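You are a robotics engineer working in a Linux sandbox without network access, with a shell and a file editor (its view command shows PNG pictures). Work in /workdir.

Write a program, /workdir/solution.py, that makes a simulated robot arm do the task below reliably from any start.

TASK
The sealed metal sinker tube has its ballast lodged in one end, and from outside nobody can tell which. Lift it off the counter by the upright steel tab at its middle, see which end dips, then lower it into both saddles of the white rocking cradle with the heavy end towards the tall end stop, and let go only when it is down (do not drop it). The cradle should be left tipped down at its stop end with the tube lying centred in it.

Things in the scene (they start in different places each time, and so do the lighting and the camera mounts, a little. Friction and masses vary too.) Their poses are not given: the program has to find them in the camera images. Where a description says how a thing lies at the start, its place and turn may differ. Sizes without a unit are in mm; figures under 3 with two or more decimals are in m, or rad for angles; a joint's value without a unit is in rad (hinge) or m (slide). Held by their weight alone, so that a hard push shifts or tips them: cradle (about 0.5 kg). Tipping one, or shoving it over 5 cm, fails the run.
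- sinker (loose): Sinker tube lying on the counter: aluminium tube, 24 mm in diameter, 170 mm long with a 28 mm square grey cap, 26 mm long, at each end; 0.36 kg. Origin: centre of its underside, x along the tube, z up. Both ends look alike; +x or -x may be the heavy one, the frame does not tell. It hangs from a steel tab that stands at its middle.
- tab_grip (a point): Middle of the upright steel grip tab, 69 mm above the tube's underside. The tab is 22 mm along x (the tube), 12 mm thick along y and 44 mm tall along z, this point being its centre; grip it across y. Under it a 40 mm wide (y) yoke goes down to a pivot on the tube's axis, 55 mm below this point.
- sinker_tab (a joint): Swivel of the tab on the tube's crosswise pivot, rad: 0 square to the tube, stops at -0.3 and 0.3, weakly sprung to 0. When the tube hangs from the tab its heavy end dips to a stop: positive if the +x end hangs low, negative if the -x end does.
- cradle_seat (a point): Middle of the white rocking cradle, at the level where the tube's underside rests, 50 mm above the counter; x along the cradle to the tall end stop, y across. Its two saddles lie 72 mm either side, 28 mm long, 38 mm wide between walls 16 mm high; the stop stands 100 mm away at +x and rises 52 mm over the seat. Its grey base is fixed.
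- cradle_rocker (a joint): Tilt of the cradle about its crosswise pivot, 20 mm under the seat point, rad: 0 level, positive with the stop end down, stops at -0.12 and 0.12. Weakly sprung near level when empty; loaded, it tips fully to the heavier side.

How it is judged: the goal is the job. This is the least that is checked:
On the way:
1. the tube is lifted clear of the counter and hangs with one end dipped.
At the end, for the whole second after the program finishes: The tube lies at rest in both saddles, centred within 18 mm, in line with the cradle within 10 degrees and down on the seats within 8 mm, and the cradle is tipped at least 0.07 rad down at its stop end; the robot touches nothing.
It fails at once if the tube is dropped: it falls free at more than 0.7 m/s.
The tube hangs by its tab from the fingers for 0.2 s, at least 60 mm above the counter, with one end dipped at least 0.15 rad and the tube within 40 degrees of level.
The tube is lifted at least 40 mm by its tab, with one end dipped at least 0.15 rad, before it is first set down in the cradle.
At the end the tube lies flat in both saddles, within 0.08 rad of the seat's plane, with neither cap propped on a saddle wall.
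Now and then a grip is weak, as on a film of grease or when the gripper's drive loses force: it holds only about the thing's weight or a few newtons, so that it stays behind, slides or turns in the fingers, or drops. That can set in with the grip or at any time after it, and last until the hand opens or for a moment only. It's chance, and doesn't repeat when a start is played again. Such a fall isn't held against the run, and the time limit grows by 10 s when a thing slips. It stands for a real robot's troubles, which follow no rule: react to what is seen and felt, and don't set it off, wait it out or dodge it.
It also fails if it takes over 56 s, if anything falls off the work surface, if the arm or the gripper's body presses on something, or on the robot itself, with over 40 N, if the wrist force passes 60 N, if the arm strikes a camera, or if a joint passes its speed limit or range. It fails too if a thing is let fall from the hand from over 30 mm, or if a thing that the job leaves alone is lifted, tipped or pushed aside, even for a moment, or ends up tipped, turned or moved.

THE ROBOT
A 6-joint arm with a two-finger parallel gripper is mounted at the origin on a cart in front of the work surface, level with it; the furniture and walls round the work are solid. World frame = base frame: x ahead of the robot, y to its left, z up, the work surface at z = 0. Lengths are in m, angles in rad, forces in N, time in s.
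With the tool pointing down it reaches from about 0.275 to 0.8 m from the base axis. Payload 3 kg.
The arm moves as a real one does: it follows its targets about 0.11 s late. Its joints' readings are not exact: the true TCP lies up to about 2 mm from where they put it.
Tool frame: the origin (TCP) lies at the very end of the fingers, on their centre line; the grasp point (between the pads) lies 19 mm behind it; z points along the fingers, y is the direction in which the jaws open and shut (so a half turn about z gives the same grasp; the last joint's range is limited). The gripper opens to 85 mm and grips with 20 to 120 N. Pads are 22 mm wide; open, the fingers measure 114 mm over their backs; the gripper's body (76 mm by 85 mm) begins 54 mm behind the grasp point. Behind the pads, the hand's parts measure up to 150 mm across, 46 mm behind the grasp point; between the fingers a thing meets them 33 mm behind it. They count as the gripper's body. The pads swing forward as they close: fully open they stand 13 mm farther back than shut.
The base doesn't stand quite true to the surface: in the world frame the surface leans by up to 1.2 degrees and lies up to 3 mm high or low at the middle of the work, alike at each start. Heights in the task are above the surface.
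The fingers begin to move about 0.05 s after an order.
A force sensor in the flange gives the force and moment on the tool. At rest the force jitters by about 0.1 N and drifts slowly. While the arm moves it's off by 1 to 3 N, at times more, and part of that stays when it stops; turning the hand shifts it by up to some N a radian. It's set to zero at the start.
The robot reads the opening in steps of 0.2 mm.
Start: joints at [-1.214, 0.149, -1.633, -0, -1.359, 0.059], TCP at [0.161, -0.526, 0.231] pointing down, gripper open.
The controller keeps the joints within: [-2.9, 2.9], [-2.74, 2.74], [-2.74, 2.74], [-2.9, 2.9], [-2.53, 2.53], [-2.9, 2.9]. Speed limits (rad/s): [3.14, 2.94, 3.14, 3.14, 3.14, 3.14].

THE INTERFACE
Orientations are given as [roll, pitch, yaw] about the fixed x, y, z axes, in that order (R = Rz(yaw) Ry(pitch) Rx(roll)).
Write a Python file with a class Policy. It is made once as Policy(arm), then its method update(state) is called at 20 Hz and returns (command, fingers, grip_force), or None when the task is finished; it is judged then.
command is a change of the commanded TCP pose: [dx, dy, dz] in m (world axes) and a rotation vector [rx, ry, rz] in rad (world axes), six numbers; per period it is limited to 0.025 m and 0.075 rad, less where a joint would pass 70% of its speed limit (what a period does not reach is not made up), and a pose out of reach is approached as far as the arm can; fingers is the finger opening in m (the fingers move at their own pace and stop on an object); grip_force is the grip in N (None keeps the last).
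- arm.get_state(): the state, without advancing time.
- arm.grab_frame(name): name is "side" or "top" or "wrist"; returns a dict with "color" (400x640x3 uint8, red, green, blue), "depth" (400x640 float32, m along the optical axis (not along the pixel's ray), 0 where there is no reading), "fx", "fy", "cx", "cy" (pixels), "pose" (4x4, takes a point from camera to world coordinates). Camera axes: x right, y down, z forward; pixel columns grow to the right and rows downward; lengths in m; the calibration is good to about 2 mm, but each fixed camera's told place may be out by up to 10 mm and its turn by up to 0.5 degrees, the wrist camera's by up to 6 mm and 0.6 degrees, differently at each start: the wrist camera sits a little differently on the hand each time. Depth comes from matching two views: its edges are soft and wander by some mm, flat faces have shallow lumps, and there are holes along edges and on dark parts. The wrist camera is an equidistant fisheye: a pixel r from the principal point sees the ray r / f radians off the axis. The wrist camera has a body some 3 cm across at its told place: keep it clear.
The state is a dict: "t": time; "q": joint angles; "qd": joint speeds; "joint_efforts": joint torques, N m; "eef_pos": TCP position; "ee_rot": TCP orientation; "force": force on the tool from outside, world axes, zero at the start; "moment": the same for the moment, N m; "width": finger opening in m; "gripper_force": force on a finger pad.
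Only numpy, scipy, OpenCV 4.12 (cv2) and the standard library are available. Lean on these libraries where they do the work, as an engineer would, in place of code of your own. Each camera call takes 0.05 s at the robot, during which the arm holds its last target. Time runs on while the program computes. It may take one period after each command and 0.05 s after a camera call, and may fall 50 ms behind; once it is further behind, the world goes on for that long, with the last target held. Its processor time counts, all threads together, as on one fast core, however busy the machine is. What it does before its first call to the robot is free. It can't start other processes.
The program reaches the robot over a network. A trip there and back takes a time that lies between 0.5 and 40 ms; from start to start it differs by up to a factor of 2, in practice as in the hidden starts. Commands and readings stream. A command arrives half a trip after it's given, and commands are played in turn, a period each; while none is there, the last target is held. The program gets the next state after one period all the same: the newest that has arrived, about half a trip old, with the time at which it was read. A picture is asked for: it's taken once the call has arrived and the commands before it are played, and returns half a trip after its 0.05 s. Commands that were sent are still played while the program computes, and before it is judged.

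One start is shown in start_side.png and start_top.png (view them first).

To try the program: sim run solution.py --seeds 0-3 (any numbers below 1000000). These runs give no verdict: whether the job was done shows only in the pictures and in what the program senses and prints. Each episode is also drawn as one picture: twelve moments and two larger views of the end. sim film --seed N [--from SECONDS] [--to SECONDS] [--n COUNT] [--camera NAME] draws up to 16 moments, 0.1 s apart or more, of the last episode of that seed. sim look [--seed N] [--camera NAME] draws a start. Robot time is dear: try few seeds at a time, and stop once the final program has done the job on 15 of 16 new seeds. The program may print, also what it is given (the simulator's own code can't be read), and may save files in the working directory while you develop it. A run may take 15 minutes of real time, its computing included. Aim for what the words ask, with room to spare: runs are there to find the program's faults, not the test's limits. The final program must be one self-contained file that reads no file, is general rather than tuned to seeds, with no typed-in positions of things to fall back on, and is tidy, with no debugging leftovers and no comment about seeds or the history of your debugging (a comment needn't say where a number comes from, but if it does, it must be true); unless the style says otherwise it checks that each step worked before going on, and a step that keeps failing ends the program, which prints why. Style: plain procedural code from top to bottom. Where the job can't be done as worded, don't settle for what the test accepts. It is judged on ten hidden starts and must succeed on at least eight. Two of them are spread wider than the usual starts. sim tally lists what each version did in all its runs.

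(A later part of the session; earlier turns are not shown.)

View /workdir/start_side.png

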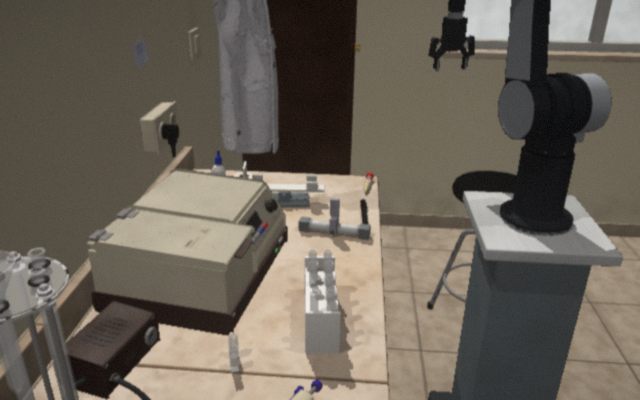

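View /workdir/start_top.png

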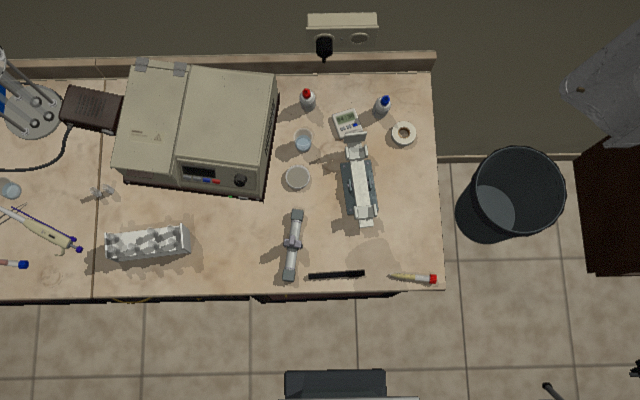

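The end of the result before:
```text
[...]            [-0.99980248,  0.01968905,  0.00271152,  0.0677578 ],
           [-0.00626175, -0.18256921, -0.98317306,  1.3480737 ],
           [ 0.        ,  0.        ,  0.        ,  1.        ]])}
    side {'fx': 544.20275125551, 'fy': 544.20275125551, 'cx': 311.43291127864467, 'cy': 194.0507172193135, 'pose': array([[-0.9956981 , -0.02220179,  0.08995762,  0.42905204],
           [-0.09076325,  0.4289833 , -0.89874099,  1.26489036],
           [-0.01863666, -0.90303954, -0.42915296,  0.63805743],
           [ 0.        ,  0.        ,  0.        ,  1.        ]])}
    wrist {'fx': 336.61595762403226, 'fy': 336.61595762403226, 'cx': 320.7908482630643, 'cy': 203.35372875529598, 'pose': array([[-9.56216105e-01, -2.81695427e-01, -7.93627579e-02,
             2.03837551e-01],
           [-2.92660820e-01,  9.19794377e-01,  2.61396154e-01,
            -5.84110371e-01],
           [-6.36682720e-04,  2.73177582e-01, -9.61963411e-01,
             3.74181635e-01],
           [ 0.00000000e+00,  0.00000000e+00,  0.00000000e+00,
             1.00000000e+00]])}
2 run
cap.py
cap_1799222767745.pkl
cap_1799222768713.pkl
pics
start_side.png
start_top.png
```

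```bash
cd /workdir; python3 -c "
import cv2,numpy as np
im=[cv2.imread('pics/look_%d.png'%i) for i in range(1,7)]
print(im[0].shape)
cv2.imwrite('m.png',np.vstack([np.hstack(im[i:i+2]) for i in (0,2,4)]))"; python3 -c "import matplotlib; print('mpl')"
```

View /workdir/m.png

View /workdir/pics/look_7.png

```text
(400, 640, 3)
Traceback (most recent call last):
  File "<string>", line 1, in <module>
    import matplotlib; print('mpl')
    ^^^^^^^^^^^^^^^^^
ModuleNotFoundError: No module named 'matplotlib'
```

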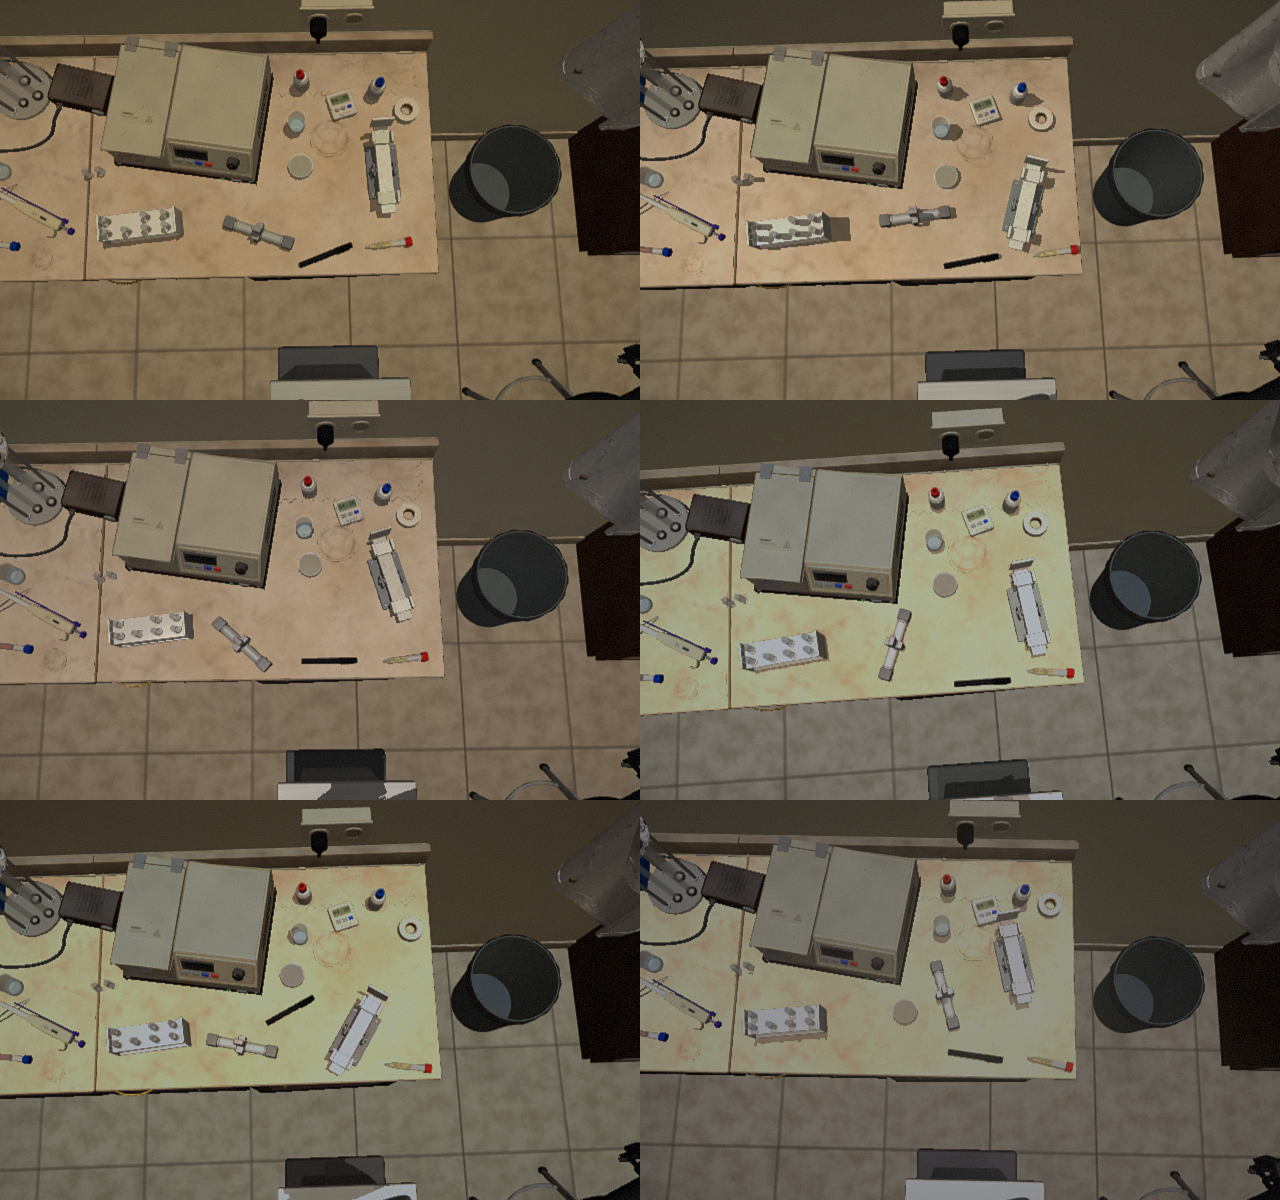

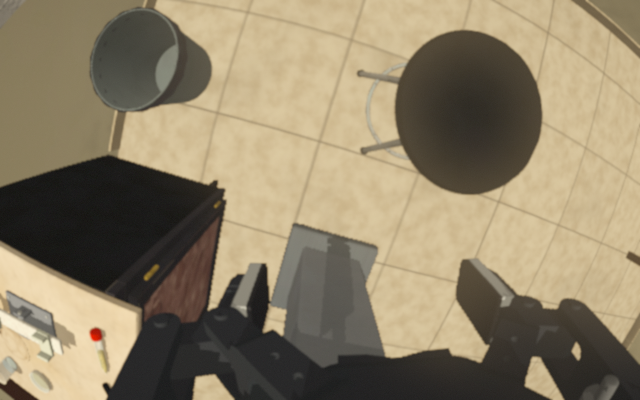

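```bash
cd /workdir; cat > viz.py <<'E'
import numpy as np, cv2, pickle, glob
def cloud(f, fish=False):
    v,u=np.mgrid[:400,:640]
    x=(u-f['cx'])/f['fx']; y=(v-f['cy'])/f['fy']
    if fish:
        r=np.hypot(x,y)+1e-9; k=np.tan(np.minimum(r,1.5))/r; x=x*k;y=y*k
    d=f['depth']
    P=np.stack([x*d,y*d,d],-1)@f['pose'][:3,:3].T+f['pose'][:3,3]
    P[d<=0]=np.nan
    return P
def zmap(P,lo=-.02,hi=.12):
    z=np.nan_to_num(P[...,2],nan=lo)
    im=cv2.applyColorMap((np.clip((z-lo)/(hi-lo),0,1)*255).astype('u1'),cv2.COLORMAP_TURBO)
    im[np.isnan(P[...,2])]=0
    return im
E
python3 -c "
from viz import *
rows=[]
for fn in sorted(glob.glob('cap_*.pkl')):
    d=pickle.load(open(fn,'rb'))
    f=d['top'];P=cloud(f)
    c=lambda im:cv2.resize(im[90:300,210:450],None,fx=3,fy=3,interpolation=cv2.INTER_NEAREST)
    rows.append(np.hstack([c(f['color'][...,::-1]),c(zmap(P))]))
    print(P[245,293],P[190,360],P[280,440],P[80,430],P[280,200])
cv2.imwrite('m.png',np.vstack(rows))
"
```

View /workdir/m.png

```text
[ 0.45109684  0.11455544 -0.00718026] [ 0.58103882 -0.04817059 -0.01090649] [ 0.4025699  -0.41361066 -0.86850543] [nan nan nan] [nan nan nan]
[0.48844279 0.12452382 0.00187584] [ 0.62419247 -0.03699188 -0.00911781] [ 0.40675297 -0.22055586 -0.00741263] [ 0.90805391 -0.21832902 -0.00575232] [0.40611102 0.34042517 0.00574747]
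```

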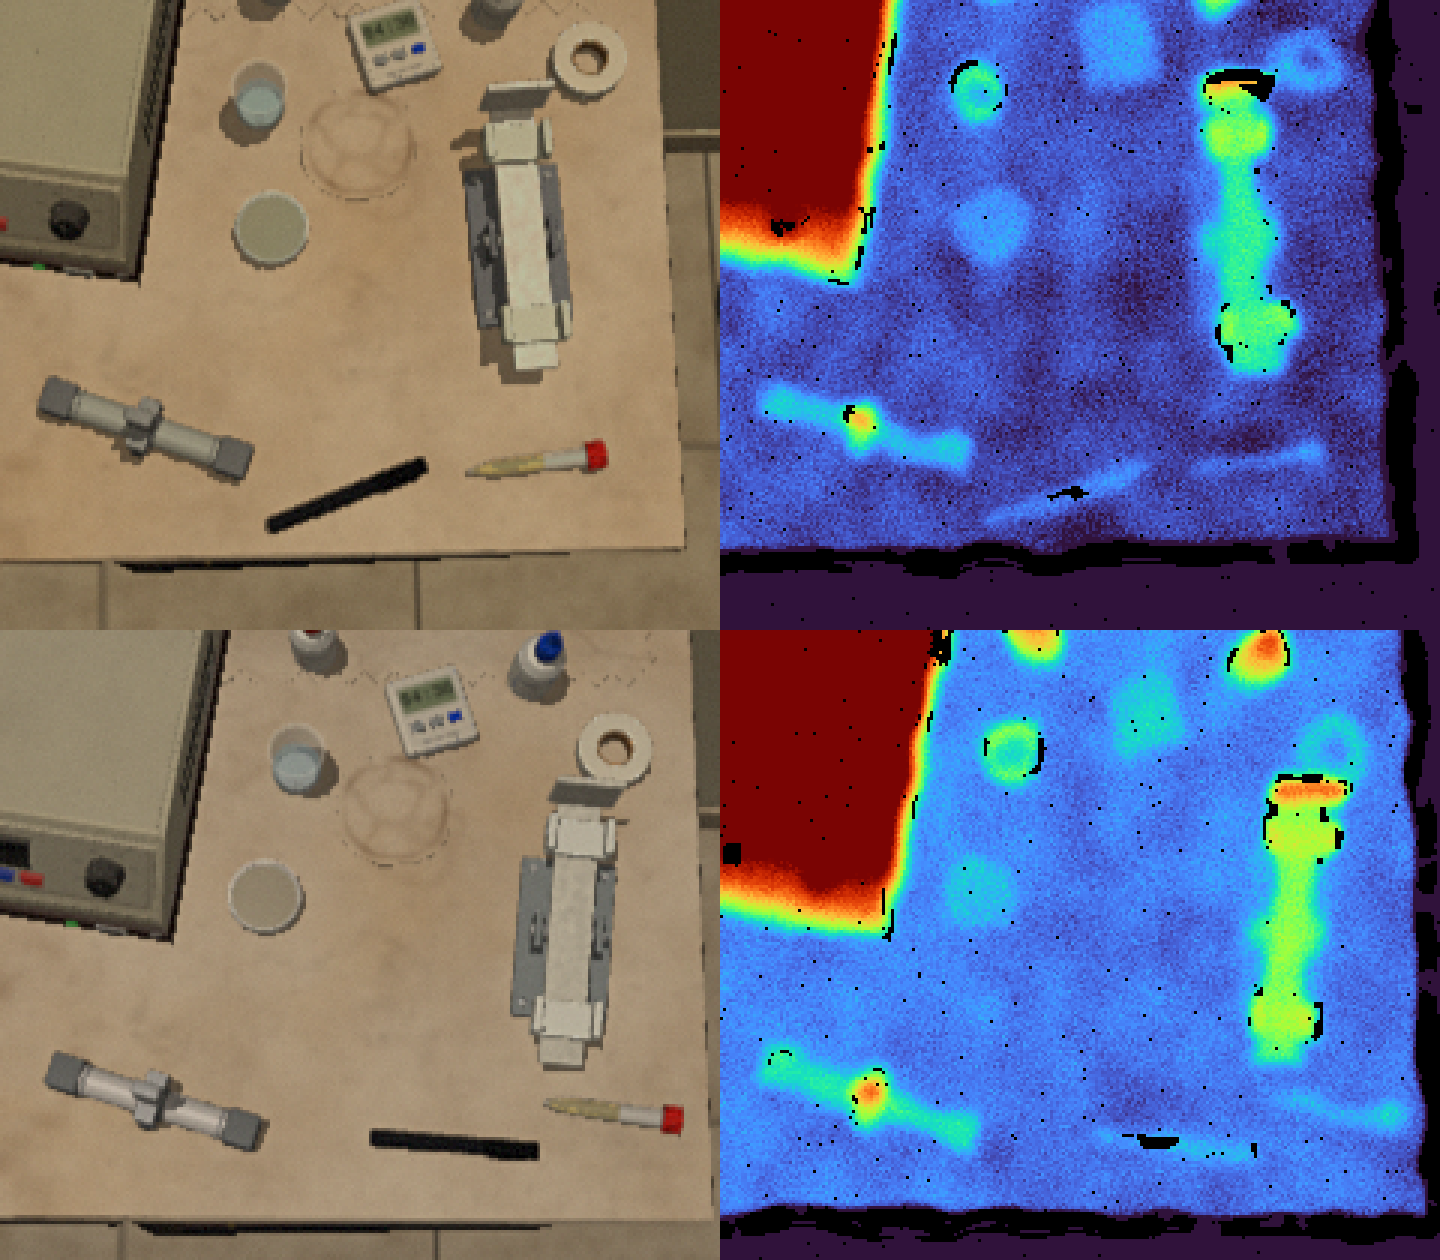

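```bash
cd /workdir; cat > cap2.py <<'E'
import numpy as np, pickle, time, cv2
from scipy.spatial.transform import Rotation as Rot
CELL=.004
def cloud(f, fish=False):
    v,u=np.mgrid[:400,:640]
    x=(u-f['cx'])/f['fx']; y=(v-f['cy'])/f['fy']
    d=f['depth']
    P=np.stack([x*d,y*d,d],-1)[d>0]@f['pose'][:3,:3].T+f['pose'][:3,3]
    return P
def plane(P):
    Q=P[np.abs(P[:,2])<.04][::5]; A=np.c_[Q[:,:2],np.ones(len(Q))]
    c=np.array([0,0,np.median(Q[:,2])])
    for tol in (.02,.012,.008,.006):
        k=np.abs(A@c-Q[:,2])<tol; c=np.linalg.lstsq(A[k],Q[k,2],rcond=None)[0]
    return c
TUBE=[(0,0,.085,.012,.026),(.072,0,.013,.014,.028),(-.072,0,.013,.014,.028),(0,0,.008,.02,.047),(0,0,.011,.006,.091)]
CRADLE=[(0,0,.07,.04,.006),(0,0,.105,.016,.045),(.072,0,.014,.025,.058),(-.072,0,.014,.025,.058),(.103,0,.005,.025,.102)]
def hmap(P):
    P=P[(P[:,0]>.2)&(P[:,0]<.9)&(np.abs(P[:,1])<.7)]
    c=plane(P); h=P[:,2]-P[:,:2]@c[:2]-c[2]
    k=h>-.03; P=P[k];h=h[k]
    i=((P[:,0]-.2)/CELL).astype(int); j=((P[:,1]+.7)/CELL).astype(int)
    n=np.zeros((176,351),'f4'); s=n.copy()
    np.add.at(n,(i,j),1); np.add.at(s,(i,j),np.clip(h,0,.15))
    return cv2.GaussianBlur(s,(0,0),.8)/(cv2.GaussianBlur(n,(0,0),.8)+1e-3),c
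def search(H,boxes,span):
    g=np.arange(-34,35)*CELL; X,Y=np.meshgrid(g,g,indexing='ij'); best=[]
    for a in np.arange(0,span,np.pi/36):
        x=X*np.cos(a)+Y*np.sin(a); y=-X*np.sin(a)+Y*np.cos(a); T=np.zeros(X.shape,'f4')
        for bx,by,hx,hy,h in boxes: T=np.maximum(T,np.float32(h)*((abs(x-bx)<=hx)&(abs(y-by)<=hy)))
        W=cv2.dilate((T>0).astype('f4'),cv2.getStructuringElement(cv2.MORPH_ELLIPSE,(9,9))); T=cv2.GaussianBlur(T,(0,0),1.2)
        C=(cv2.filter2D(H*H,-1,W)-2*cv2.filter2D(H,-1,W*T))/(W*T*T).sum()+1
        i,j=np.unravel_index(C.argmin(),C.shape); best.append((C[i,j],.2+(i+.5)*CELL,-.7+(j+.5)*CELL,a))
    return min(best)
def wrap(a): return (a+np.pi)%(2*np.pi)-np.pi
class Policy:
    def __init__(s, arm):
        s.arm=arm; s.g=s.run(); s.log=[]
    def update(s,st):
        s.st=st; s.log.append(st)
        return next(s.g,None)
    def move(s,p,yaw,w=.085,v=.3):
        p=np.array(p);p0=s.p.copy();y0=s.y
        n=int(max(np.linalg.norm(p-p0)/v,abs(yaw-y0)/1.4)*1.5*20)+2
        for k in range(1,n+1):
            u=k/n;u=u*u*(3-2*u); pn=p0+(p-p0)*u; yn=y0+(yaw-y0)*u
            c=np.r_[pn-s.p,0,0,yn-s.y]; s.p=pn;s.y=yn
            yield c,w,60
        for k in range(8): yield np.zeros(6),w,60
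        print(round(s.st['t'],2),p,s.st['eef_pos']-p,yaw,s.st['ee_rot'],s.st['q'],s.st['force'])
    def run(s):
        np.set_printoptions(precision=4,suppress=True,linewidth=200)
        s.p=s.st['eef_pos'].copy(); s.y=s.st['ee_rot'][2]
        d={'top':s.arm.grab_frame('top'),'side':s.arm.grab_frame('side')}
        H,c=hmap(cloud(d['top'])); t=search(H,TUBE,np.pi); cr=search(H,CRADLE,2*np.pi); print(c,t,cr)
        d['t']=t;d['c']=cr
        for nm,o,z in (('c',cr,.19),('t',t,.17)):
            b=np.arctan2(o[2],o[1])
            a=b+wrap(2*(o[3]-b))/2
            ys=[b-np.pi/2,b,b+np.pi/2] if nm=='c' else [b+np.pi/2,b-np.pi/2,a]
            for k,y in enumerate(ys):
                yield from s.move([o[1],o[2],z],y)
                d[nm+str(k)]=s.arm.grab_frame('wrist'); d[nm+str(k)]['st']=s.st
        yield from s.move([t[1],t[2],.12],a)
        d['t3']=s.arm.grab_frame('wrist'); d['t3']['st']=s.st
        d['log']=s.log
        pickle.dump(d,open('c2_%d.pkl'%(d['top']['pose'][0,3]*1e6),'wb'))
E
python3 -c "
from cap2 import *
import glob
for fn in sorted(glob.glob('cap_*.pkl')):
    d=pickle.load(open(fn,'rb'));t0=time.time()
    H,c=hmap(cloud(d['top']));print(c,search(H,TUBE,np.pi),search(H,CRADLE,2*np.pi),time.time()-t0)
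" && sim run cap2.py --seeds 2-4
```

```text
[ 0.01305634  0.01313652 -0.01681834] (np.float32(0.044978082), np.float64(0.48200000000000004), np.float64(0.19800000000000006), np.float64(1.2217304763960306)) (np.float32(0.14601421), np.float64(0.634), np.float64(-0.10199999999999998), np.float64(0.0)) 1.4273731708526611
[ 0.01164143  0.00688537 -0.00543228] (np.float32(0.0895682), np.float64(0.48600000000000004), np.float64(0.20200000000000007), np.float64(1.2217304763960306)) (np.float32(0.14206356), np.float64(0.622), np.float64(-0.1299999999999999), np.float64(6.19591884457987)) 1.5039308071136475
seed 2: ran (20.78 s, 0.83 s of it while the program computed)
  peaks (forces smoothed over 0.04 s; joint_speed as a share of its limit): {'wrist_N': 1.51, 'joint_speed': 0.43}
  printed:
    [ 0.0192  0.0091 -0.0055] (np.float32(0.05124545), np.float64(0.546), np.float64(0.16200000000000003), np.float64(1.7453292519943295)) (np.float32(0.11120993), np.float64(0.562), np.float64(-0.10599999999999998), np.float64(6.021385919380437))
    4.39 [ 0.562 -0.106  0.19 ] [ 0.0004 -0.0003  0.0006] -1.7572183902335845 [-3.1398  0.0002 -1.7573] [-0.1303  0.2316 -1.6216  0.0001 -1.2866  1.627 ] [ 0.1282 -1.1799  0.8606]
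    6.64 [ 0.562 -0.106  0.19 ] [ 0.0001 -0.0002  0.0005] -0.186422063438688 [-3.1415 -0.0001 -0.187 ] [-0.1303  0.2323 -1.621   0.0001 -1.2882  0.0567] [-0.7313  0.7323 -0.2102]
    8.88 [ 0.562 -0.106  0.19 ] [ 0.0001 -0.0002  0.0005] 1.3843742633562086 [ 3.1415 -0.0001  1.3843] [-0.1303  0.2323 -1.621   0.0001 -1.2882 -1.5146] [-1.8916  0.3735 -0.3386]
    10.78 [0.546 0.162 0.17 ] [-0.0004 -0.0001  0.0006] 1.8592258853132915 [-3.1409 -0.      1.8607] [ 0.3453  0.2413 -1.6519  0.0001 -1.2491 -1.5154] [-1.9691  0.5834 -0.0983]
    14.72 [0.546 0.162 0.17 ] [-0.0001  0.      0.0005] -1.2823667682765016 [ 3.1415  0.0001 -1.2819] [ 0.3453  0.2418 -1.6513  0.0001 -1.2486  1.6272] [ 0.3003 -0.5392  0.1731]
    18.52 [0.546 0.162 0.17 ] [-0.0001  0.      0.0005] 1.7453292519943293 [-3.1415 -0.0001  1.7456] [ 0.3453  0.2418 -1.6513  0.0001 -1.2486 -1.4003] [-2.4383  1.5847  0.5378]
    19.37 [0.546 0.162 0.12 ] [0.0008 0.0003 0.0007] 1.7453292519943293 [ 3.1411 -0.0002  1.7458] [ 0.3453  0.2917 -1.697   0.0001 -1.1523 -1.4005] [-1.7105  1.0115  0.0562]
seed 3: ran (20.31 s, 0.73 s of it while the program computed)
  peaks (forces smoothed over 0.04 s; joint_speed as a share of its limit): {'wrist_N': 1.47, 'joint_speed': 0.43}
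  printed:
    [ 0.0157  0.0006 -0.0178] (np.float32(0.06730735), np.float64(0.47400000000000003), np.float64(0.2380000000000001), np.float64(0.8726646259971648)) (np.float32(0.10206789), np.float64(0.63), np.float64(-0.1299999999999999), np.float64(0.2617993877991494))
    4.43 [ 0.63 -0.13  0.19] [-0.0001 -0.0002  0.0007] -1.774289372052459 [-3.1413  0.0001 -1.7744] [-0.1535  0.4157 -1.3923  0.0001 -1.3333  1.6208] [-0.7485 -1.4031 -0.3474]
    6.67 [ 0.63 -0.13  0.19] [-0.     -0.0002  0.0001] -0.2034930452575626 [-3.1415  0.0007 -0.204 ] [-0.1535  0.417  -1.3918  0.0001 -1.3335  0.0504] [-1.043   0.2681  0.2902]
    8.89 [ 0.63 -0.13  0.19] [-0.     -0.0002  0.0001] 1.367303281537334 [-3.1409 -0.      1.3673] [-0.1535  0.417  -1.3918  0.0001 -1.3335 -1.5208] [-1.7917 -0.7079 -1.2936]
    11.47 [0.474 0.238 0.17 ] [-0.0004 -0.0004  0.0008] 2.0361302748380075 [ 3.1414 -0.0001  2.0366] [ 0.5262  0.1407 -1.767   0.0001 -1.2337 -1.5105] [-1.8913 -1.875  -1.6502]
    15.41 [0.474 0.238 0.17 ] [-0.0006 -0.0004 -0.    ] -1.1054623787517857 [ 3.1403 -0.     -1.1053] [ 0.5262  0.1423 -1.767   0.0001 -1.2335  1.6314] [-0.3494 -1.038  -0.3714]
    18.09 [0.474 0.238 0.17 ] [ 0.0001 -0.0001  0.0007] 0.8726646259971647 [ 3.1416 -0.0003  0.8725] [ 0.5262  0.1423 -1.7655  0.0001 -1.2335 -0.3464] [-1.4827 -0.7177 -0.4784]
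    18.93 [0.474 0.238 0.12 ] [0.0007 0.0003 0.0006] 0.8726646259971647 [ 3.1415 -0.0004  0.8728] [ 0.5262  0.1952 -1.8126  0.0001 -1.1334 -0.3467] [-1.661  -0.5906 -0.4681]
seed 4: ran (18.52 s, 0.68 s of it while the program computed)
  peaks (forces smoothed over 0.04 s; joint_speed as a share of its limit): {'wrist_N': 1.48, 'joint_speed': 0.43}
  printed:
    [ 0.0113  0.0074 -0.0145] (np.float32(0.058643043), np.float64(0.498), np.float64(0.20200000000000007), np.float64(2.792526803190927)) (np.float32(0.1169188), np.float64(0.558), np.float64(-0.122), np.float64(0.08726646259971647))
    4.15 [ 0.558 -0.122  0.19 ] [ 0.0001 -0.0003  0.0006] -1.7860471317843298 [-3.1405  0.0001 -1.7862] [-0.159   0.2297 -1.6238  0.0001 -1.287   1.6271] [-0.0542  1.4645  0.0877]
    6.39 [ 0.558 -0.122  0.19 ] [ 0.0003 -0.0003  0.0005] -0.21525080498943325 [-3.1415 -0.001  -0.2159] [-0.159   0.2305 -1.6232  0.0001 -1.287   0.0568] [ 2.9919 -1.4168  0.3128]
    8.63 [ 0.558 -0.122  0.19 ] [-0.0001 -0.0002  0.0005] 1.3555455218054633 [-3.1412 -0.0001  1.3555] [-0.159   0.2305 -1.6232  0.0001 -1.2884 -1.5145] [ 5.1314  2.0971 -0.238 ]
    10.88 [0.498 0.202 0.17 ] [-0.0003 -0.0002  0.0006] 1.956140261194988 [-3.1413 -0.0001  1.9569] [ 0.4455  0.1597 -1.7463  0.0001 -1.2359 -1.5114] [ 4.4584  3.4109 -0.1417]
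    14.82 [0.498 0.202 0.17 ] [-0.0001 -0.      0.0005] -1.185452392394805 [ 3.1415  0.0001 -1.1851] [ 0.4455  0.1603 -1.7457  0.0001 -1.2357  1.6306] [1.2547 0.0726 0.5356]
    16.27 [0.498 0.202 0.17 ] [-0.0001 -0.      0.0005] -0.3490658503988662 [-3.1416  0.0001 -0.3495] [ 0.4455  0.1603 -1.7457  0.0001 -1.2357  0.795 ] [ 1.8195 -1.0507 -0.6705]
    17.12 [0.498 0.202 0.12 ] [0.0008 0.0004 0.0008] -0.3490658503988662 [-3.141  -0.0004 -0.3488] [ 0.4455  0.2126 -1.792   0.0001 -1.1363  0.7943] [ 1.6567 -0.6357  0.7114]
seed 2 drawn, picture: /workdir/pics/film_5_2.png
seed 3 drawn, picture: /workdir/pics/film_5_3.png
seed 4 drawn, picture: /workdir/pics/film_5_4.png
3 run
```

```bash
cd /workdir; ls c2_*; python3 -c "
from viz import *
d=pickle.load(open(sorted(glob.glob('c2_*.pkl'))[0],'rb'))
rows=[np.hstack([d[k]['color'][...,::-1],zmap(cloud(d[k],True))]) for k in ('c0','c1','t2','t3')]
cv2.imwrite('m.png',np.vstack(rows))
f=d['t3'];print(f['depth'][f['depth']>0].min())
"
```

View /workdir/m.png

View /workdir/pics/film_5_2.png

```text
c2_289218.pkl
c2_302916.pkl
c2_304074.pkl
0.05006615
```

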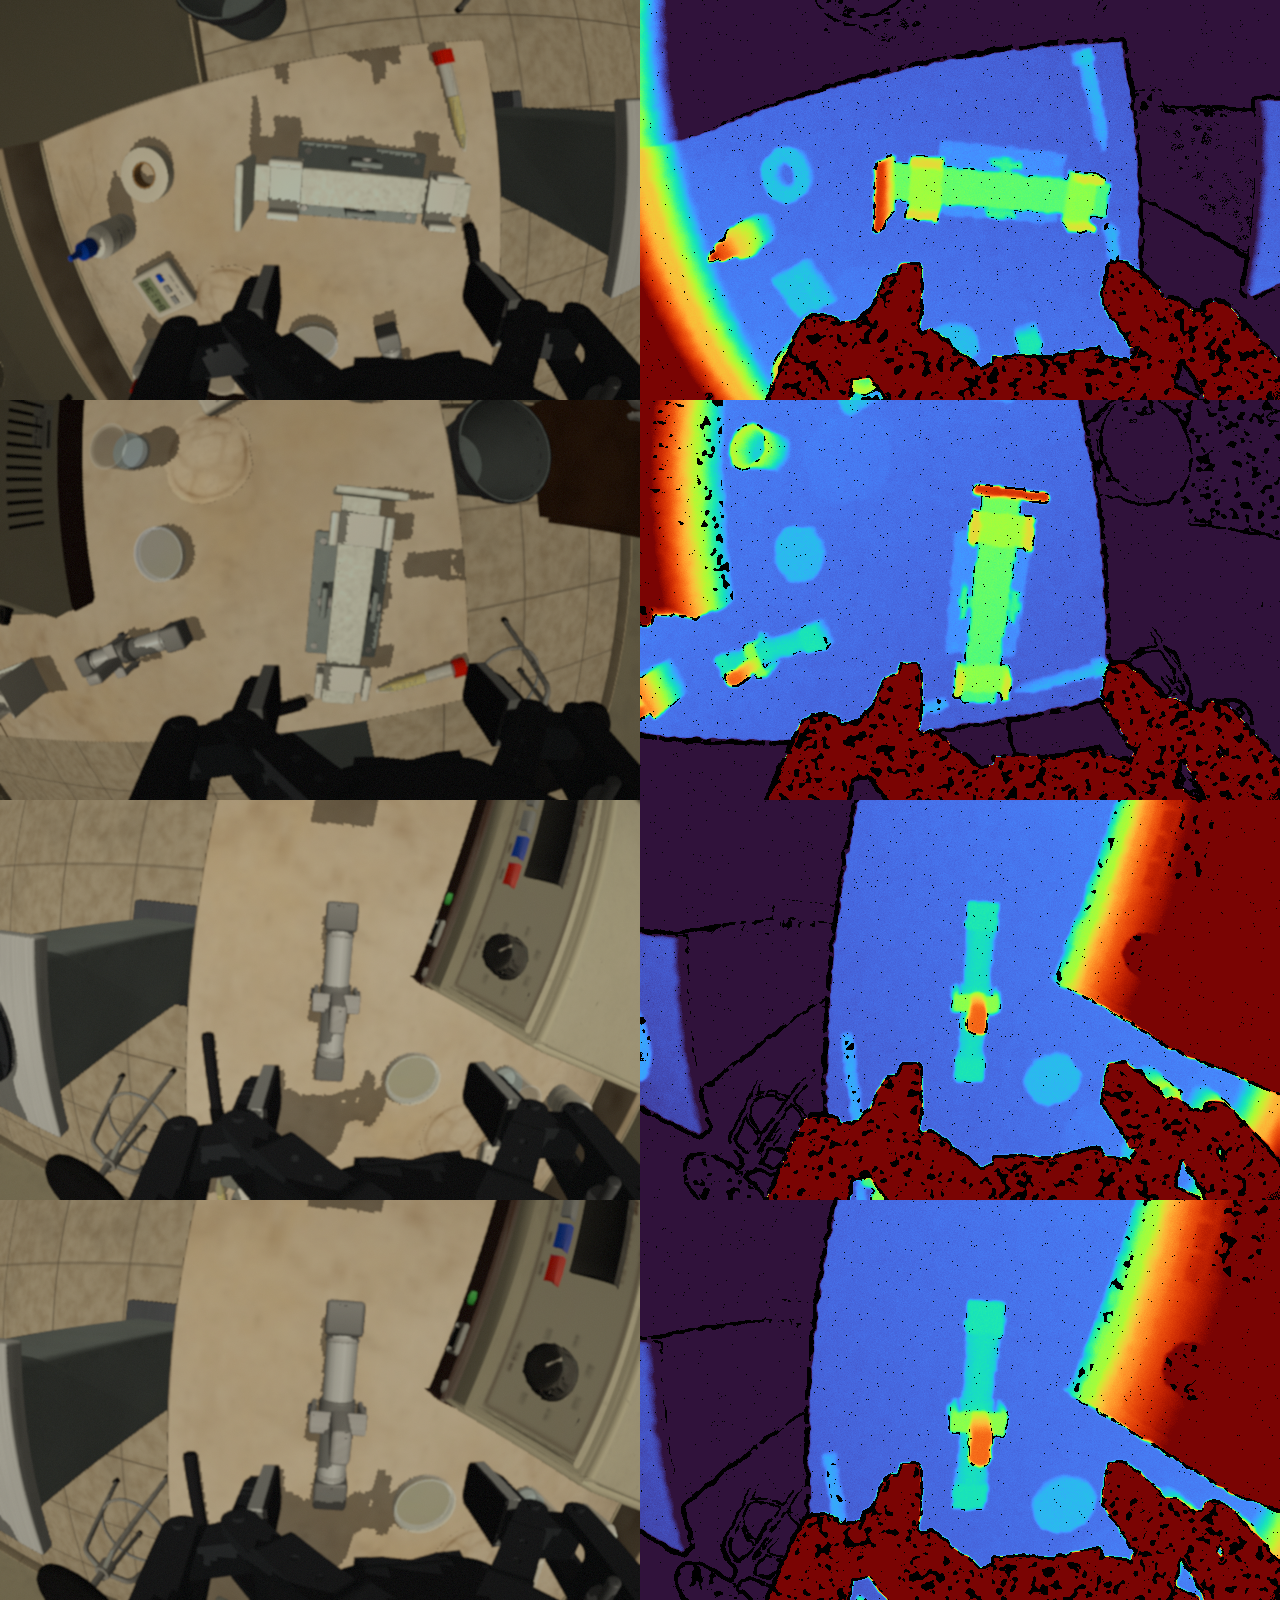

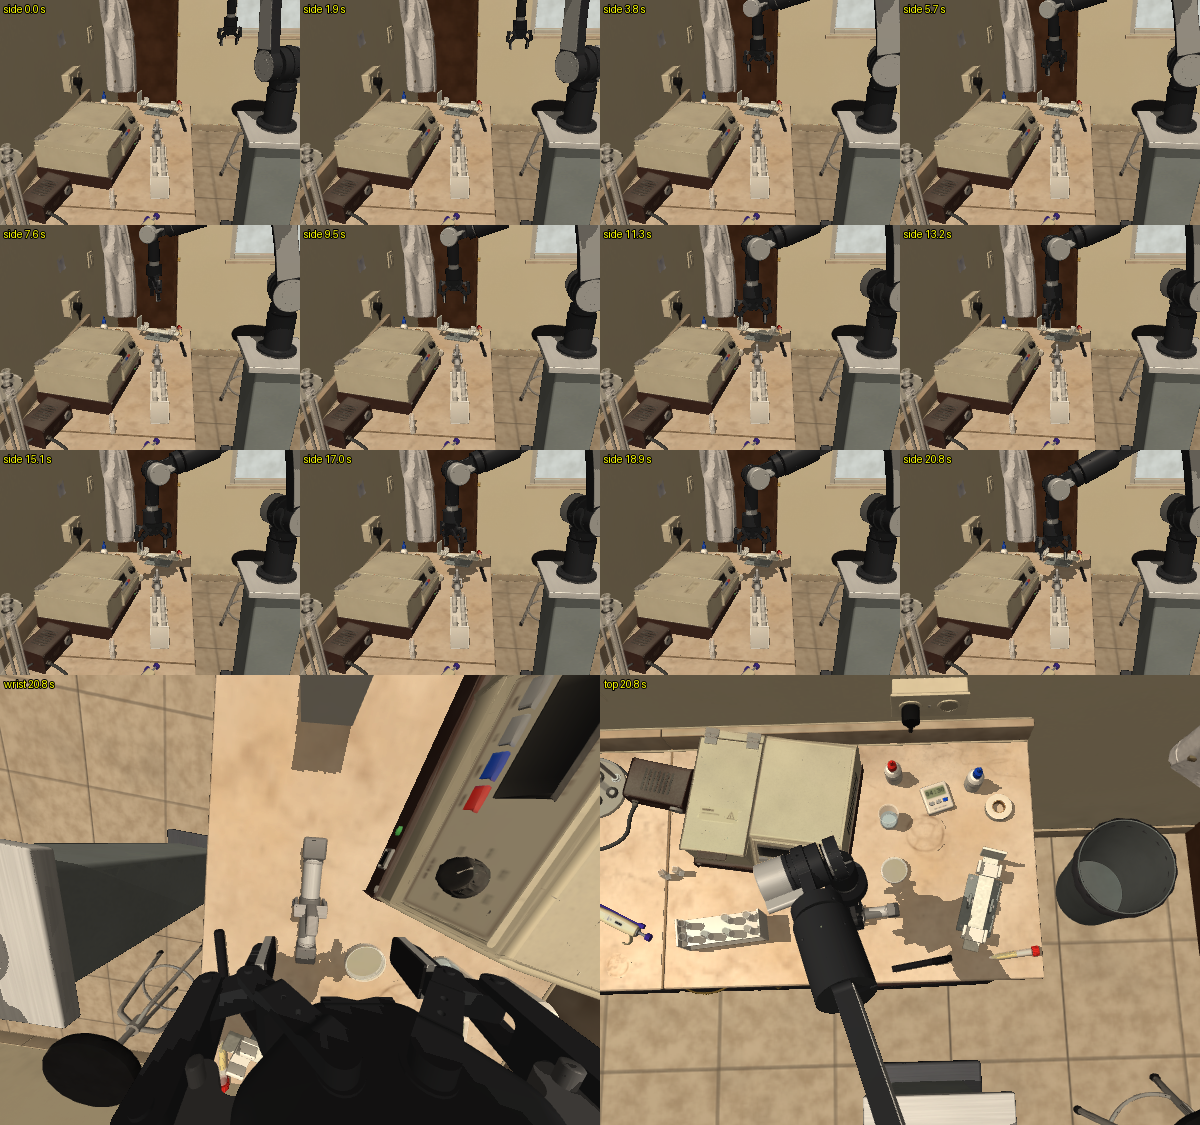

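```bash
cd /workdir; cat > geo.py <<'E'
from viz import *
from cap2 import plane
rows=[]
for fn in sorted(glob.glob('c2_*.pkl')):
    d=pickle.load(open(fn,'rb'))
    for k in ('c0','c1','c2','t0','t1','t2','t3'):
        P=cloud(d[k],True).reshape(-1,3);P=P[np.isfinite(P[:,0])]
        o=d[k[0]]; P=P[np.hypot(*(P[:,:2]-o[1:3]).T)<.2]
        c=plane(P); 
        Q=P[np.abs(P[:,2]-P[:,:2]@c[:2]-c[2])<.003]
        c=np.linalg.lstsq(np.c_[Q[:,:2],np.ones(len(Q))],Q[:,2],rcond=None)[0]
        print(fn,k,c.round(4),(c@[o[1],o[2],1]).round(4), (Q[:,2]-Q[:,:2]@c[:2]-c[2]).std().round(5), d[k]['pose'][:3,3]-d[k]['st']['eef_pos'])
        if fn.endswith('289218.pkl') and k in('c0','c2','t0','t3'):
            h=P[:,2]-P[:,:2]@c[:2]-c[2]; a=o[3]; D=P[:,:2]-o[1:3]
            x=D@[np.cos(a),np.sin(a)];y=D@[-np.sin(a),np.cos(a)]
            m=(abs(x)<.125)&(abs(y)<.06)&(h<.115)&(h>-.004);x,y,h=x[m],y[m],h[m]
            im=np.zeros((360,750+750,3),'u1')
            for g in range(0,1500,30): im[:,(g+15)%1500]=50
            im[::30]=50
            col=cv2.applyColorMap((np.clip(h/.11,0,1)*255).astype('u1'),cv2.COLORMAP_TURBO)[:,0]
            for xx,yy,hh,cc in zip(x,y,h,col):
                cv2.circle(im,(int(375+xx*3000),int(180-yy*3000)),1,cc.tolist(),-1)
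                if hh>.003: im[int(360-hh*3000)%360,int(1125+xx*3000)%1500]=cv2.applyColorMap(np.array([[np.clip(128+yy*3000,0,255)]],'u1'),cv2.COLORMAP_TURBO)[0,0]
            rows.append(im)
cv2.imwrite('m.png',np.vstack(rows))
E
python3 geo.py
```

View /workdir/m.png

```text
c2_289218.pkl c0 [ 0.0088  0.0113 -0.0065] -0.0027 0.00085 [ 0.01015587 -0.07145455  0.1435412 ]
c2_289218.pkl c1 [ 0.0117  0.0071 -0.0084] -0.0026 0.00087 [0.07146352 0.01032928 0.14350959]
c2_289218.pkl c2 [ 0.017   0.0089 -0.0112] -0.0026 0.00087 [-0.01037876  0.07145923  0.14351004]
c2_289218.pkl t0 [ 0.0156  0.0093 -0.0112] -0.0012 0.0008 [-0.04183182  0.0588039   0.14353655]
c2_289218.pkl t1 [ 0.0075  0.0081 -0.0066] -0.0012 0.00081 [ 0.04193945 -0.05880916  0.14349659]
c2_289218.pkl t2 [ 0.0155  0.009  -0.0111] -0.0012 0.0008 [-0.03494807  0.06318427  0.1435112 ]
c2_289218.pkl t3 [ 0.0155  0.0087 -0.0114] -0.0015 0.00076 [-0.0351934   0.06309965  0.14330931]
c2_302916.pkl c0 [ 0.0162  0.0133 -0.0168] -0.0093 0.00083 [ 0.00821178 -0.07173456  0.14352974]
c2_302916.pkl c1 [ 0.0097  0.0144 -0.013 ] -0.0093 0.00086 [0.07159627 0.00829358 0.14357182]
c2_302916.pkl c2 [ 0.0092  0.0073 -0.0135] -0.0093 0.00087 [-0.00825359  0.07171564  0.1435173 ]
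c2_302916.pkl t0 [ 0.01    0.0041 -0.0137] -0.0079 0.0008 [-0.04734232  0.05448535  0.1435307 ]
c2_302916.pkl t1 [ 0.0122  0.0134 -0.0167] -0.0079 0.0008 [ 0.0474296  -0.05447493  0.14349493]
c2_302916.pkl t2 [ 0.0085  0.0129 -0.0147] -0.0079 0.0008 [ 0.07221675 -0.0013545   0.14349909]
c2_302916.pkl t3 [ 0.0085  0.0127 -0.0146] -0.0078 0.00075 [ 0.07196419 -0.00143886  0.14331131]
c2_304074.pkl c0 [ 0.019   0.0135 -0.0097] 0.0005 0.00085 [ 0.00912627 -0.07164264  0.14354062]
c2_304074.pkl c1 [ 0.0107  0.0178 -0.0039] 0.0006 0.00088 [0.07174326 0.0090993  0.14346251]
c2_304074.pkl c2 [ 0.0077  0.0088 -0.0032] 0.0006 0.00089 [-0.00905817  0.07160792  0.14352491]
c2_304074.pkl t0 [ 0.0079  0.0031 -0.0036] 0.0009 0.00079 [-0.05163908  0.05047899  0.14335182]
c2_304074.pkl t1 [ 0.0139  0.0142 -0.0091] 0.0009 0.00079 [ 0.05177316 -0.05043348  0.14347249]
c2_304074.pkl t2 [ 0.0046  0.0093 -0.0035] 0.0009 0.00079 [0.02592031 0.06736328 0.1435238 ]
c2_304074.pkl t3 [ 0.0046  0.0091 -0.0037] 0.0006 0.00074 [0.02580936 0.06731588 0.14339457]
```

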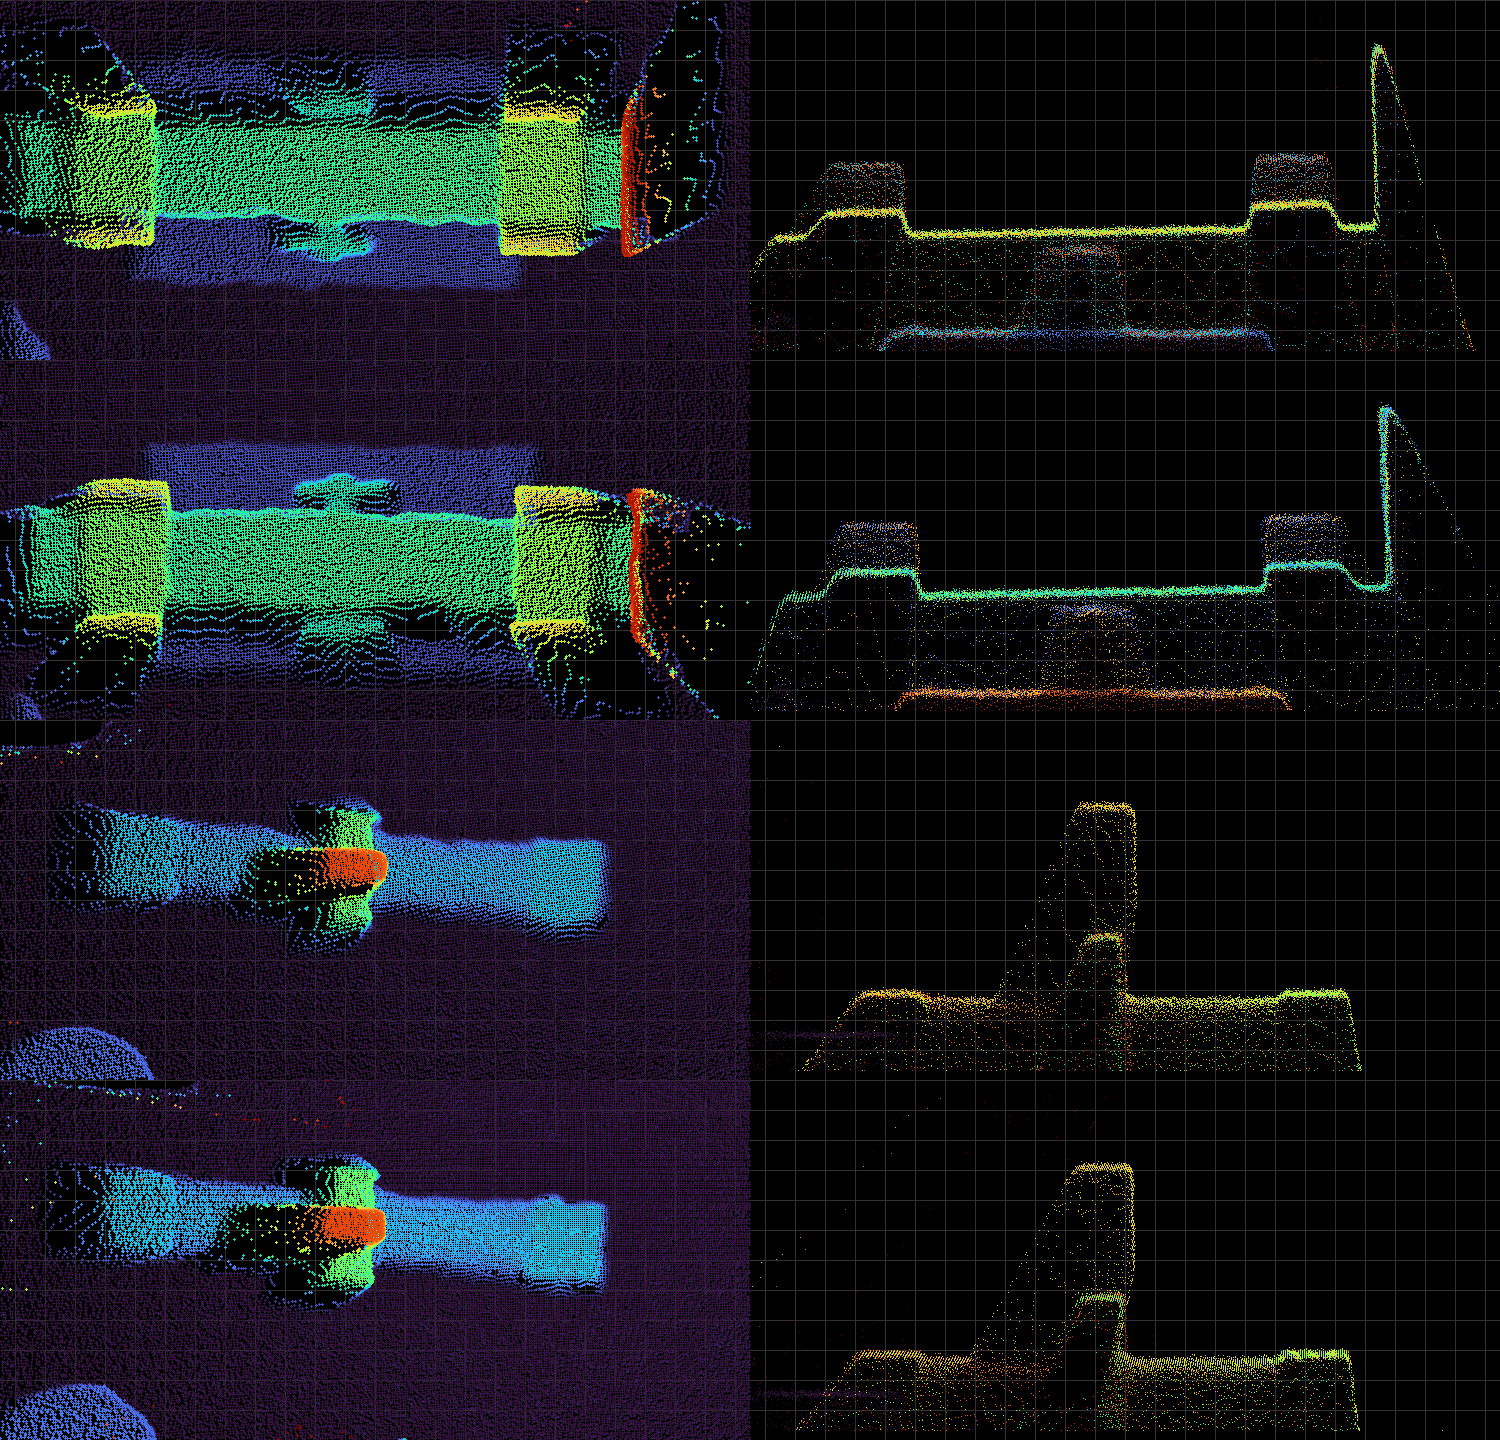

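```bash
cd /workdir; cat > geo2.py <<'E'
from viz import *
import cap2
from scipy.spatial.transform import Rotation as Rot
rows=[]
for fn in sorted(glob.glob('c2_*.pkl')):
    d=pickle.load(open(fn,'rb'))
    H,c=cap2.hmap(cap2.cloud(d['top']))
    P=cap2.cloud(d['top']);P=P[(P[:,0]>.5)&(P[:,0]<.9)&(abs(P[:,1]-.3)<.2)];print('tall',np.percentile(P[:,2]-P[:,:2]@c[:2]-c[2],[50,90,99.5]))
    a=cv2.resize(cv2.applyColorMap((H[::-1,::-1]/.15*255).astype('u1'),cv2.COLORMAP_TURBO),None,fx=2,fy=2)
    im=np.zeros((352,800,3),'u1')
    for k in ('c0','c2','t0'):
        f=d[k];P=cloud(f,True).reshape(-1,3);P=P[np.isfinite(P[:,0])]
        Q=(P-f['st']['eef_pos'])@Rot.from_euler('xyz',f['st']['ee_rot']).as_matrix()
        Q=Q[(Q[:,2]<.02)&(Q[:,2]>-.05)&(abs(Q[:,0])<.03)&(abs(Q[:,1])<.07)]
        print(fn,k,[np.percentile(Q[s*Q[:,1]>0,2],[90,95,98,99.5]).round(4) for s in(1,-1)])
    for q in Q: 
        im[int(100-q[2]*4000),int(300+q[1]*4000)]=255; im[int(100-q[2]*4000),int(680+q[0]*3900)]=(0,255,0) if q[1]>0 else (0,0,255)
    im[100]=90
    rows.append(np.hstack([a,im]))
cv2.imwrite('m.png',np.vstack(rows))
E
python3 geo2.py
```

View /workdir/m.png

```text
tall [0.13319139 0.15818622 0.16325995]
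c2_289218.pkl c0 [array([-0.0206, -0.017 , -0.0111,  0.0033]), array([-0.0193, -0.0126,  0.0002,  0.0109])]
c2_289218.pkl c2 [array([-0.021 , -0.0173, -0.0076,  0.0107]), array([-0.0195, -0.0127, -0.0017,  0.0147])]
c2_289218.pkl t0 [array([-0.0204, -0.017 , -0.0085,  0.0046]), array([-0.0186, -0.01  ,  0.0007,  0.0147])]
tall [0.13942015 0.15767047 0.16286952]
c2_302916.pkl c0 [array([-0.0158, -0.0119, -0.0011,  0.01  ]), array([-0.0166, -0.0101, -0.0005,  0.0129])]
c2_302916.pkl c2 [array([-0.0168, -0.0133, -0.0068,  0.0084]), array([-0.0176, -0.0123, -0.0046,  0.0113])]
c2_302916.pkl t0 [array([-0.0145, -0.0099, -0.0012,  0.0132]), array([-0.0147, -0.0067,  0.0033,  0.0132])]
tall [0.14131892 0.15925179 0.1642215 ]
c2_304074.pkl c0 [array([-0.0216, -0.0167, -0.0069,  0.0104]), array([-0.0218, -0.0145, -0.001 ,  0.0114])]
c2_304074.pkl c2 [array([-0.0216, -0.0177, -0.0093,  0.0054]), array([-0.0213, -0.0131, -0.004 ,  0.0119])]
c2_304074.pkl t0 [array([-0.0218, -0.0173, -0.0106,  0.0037]), array([-0.021 , -0.0112,  0.0033,  0.0148])]
```

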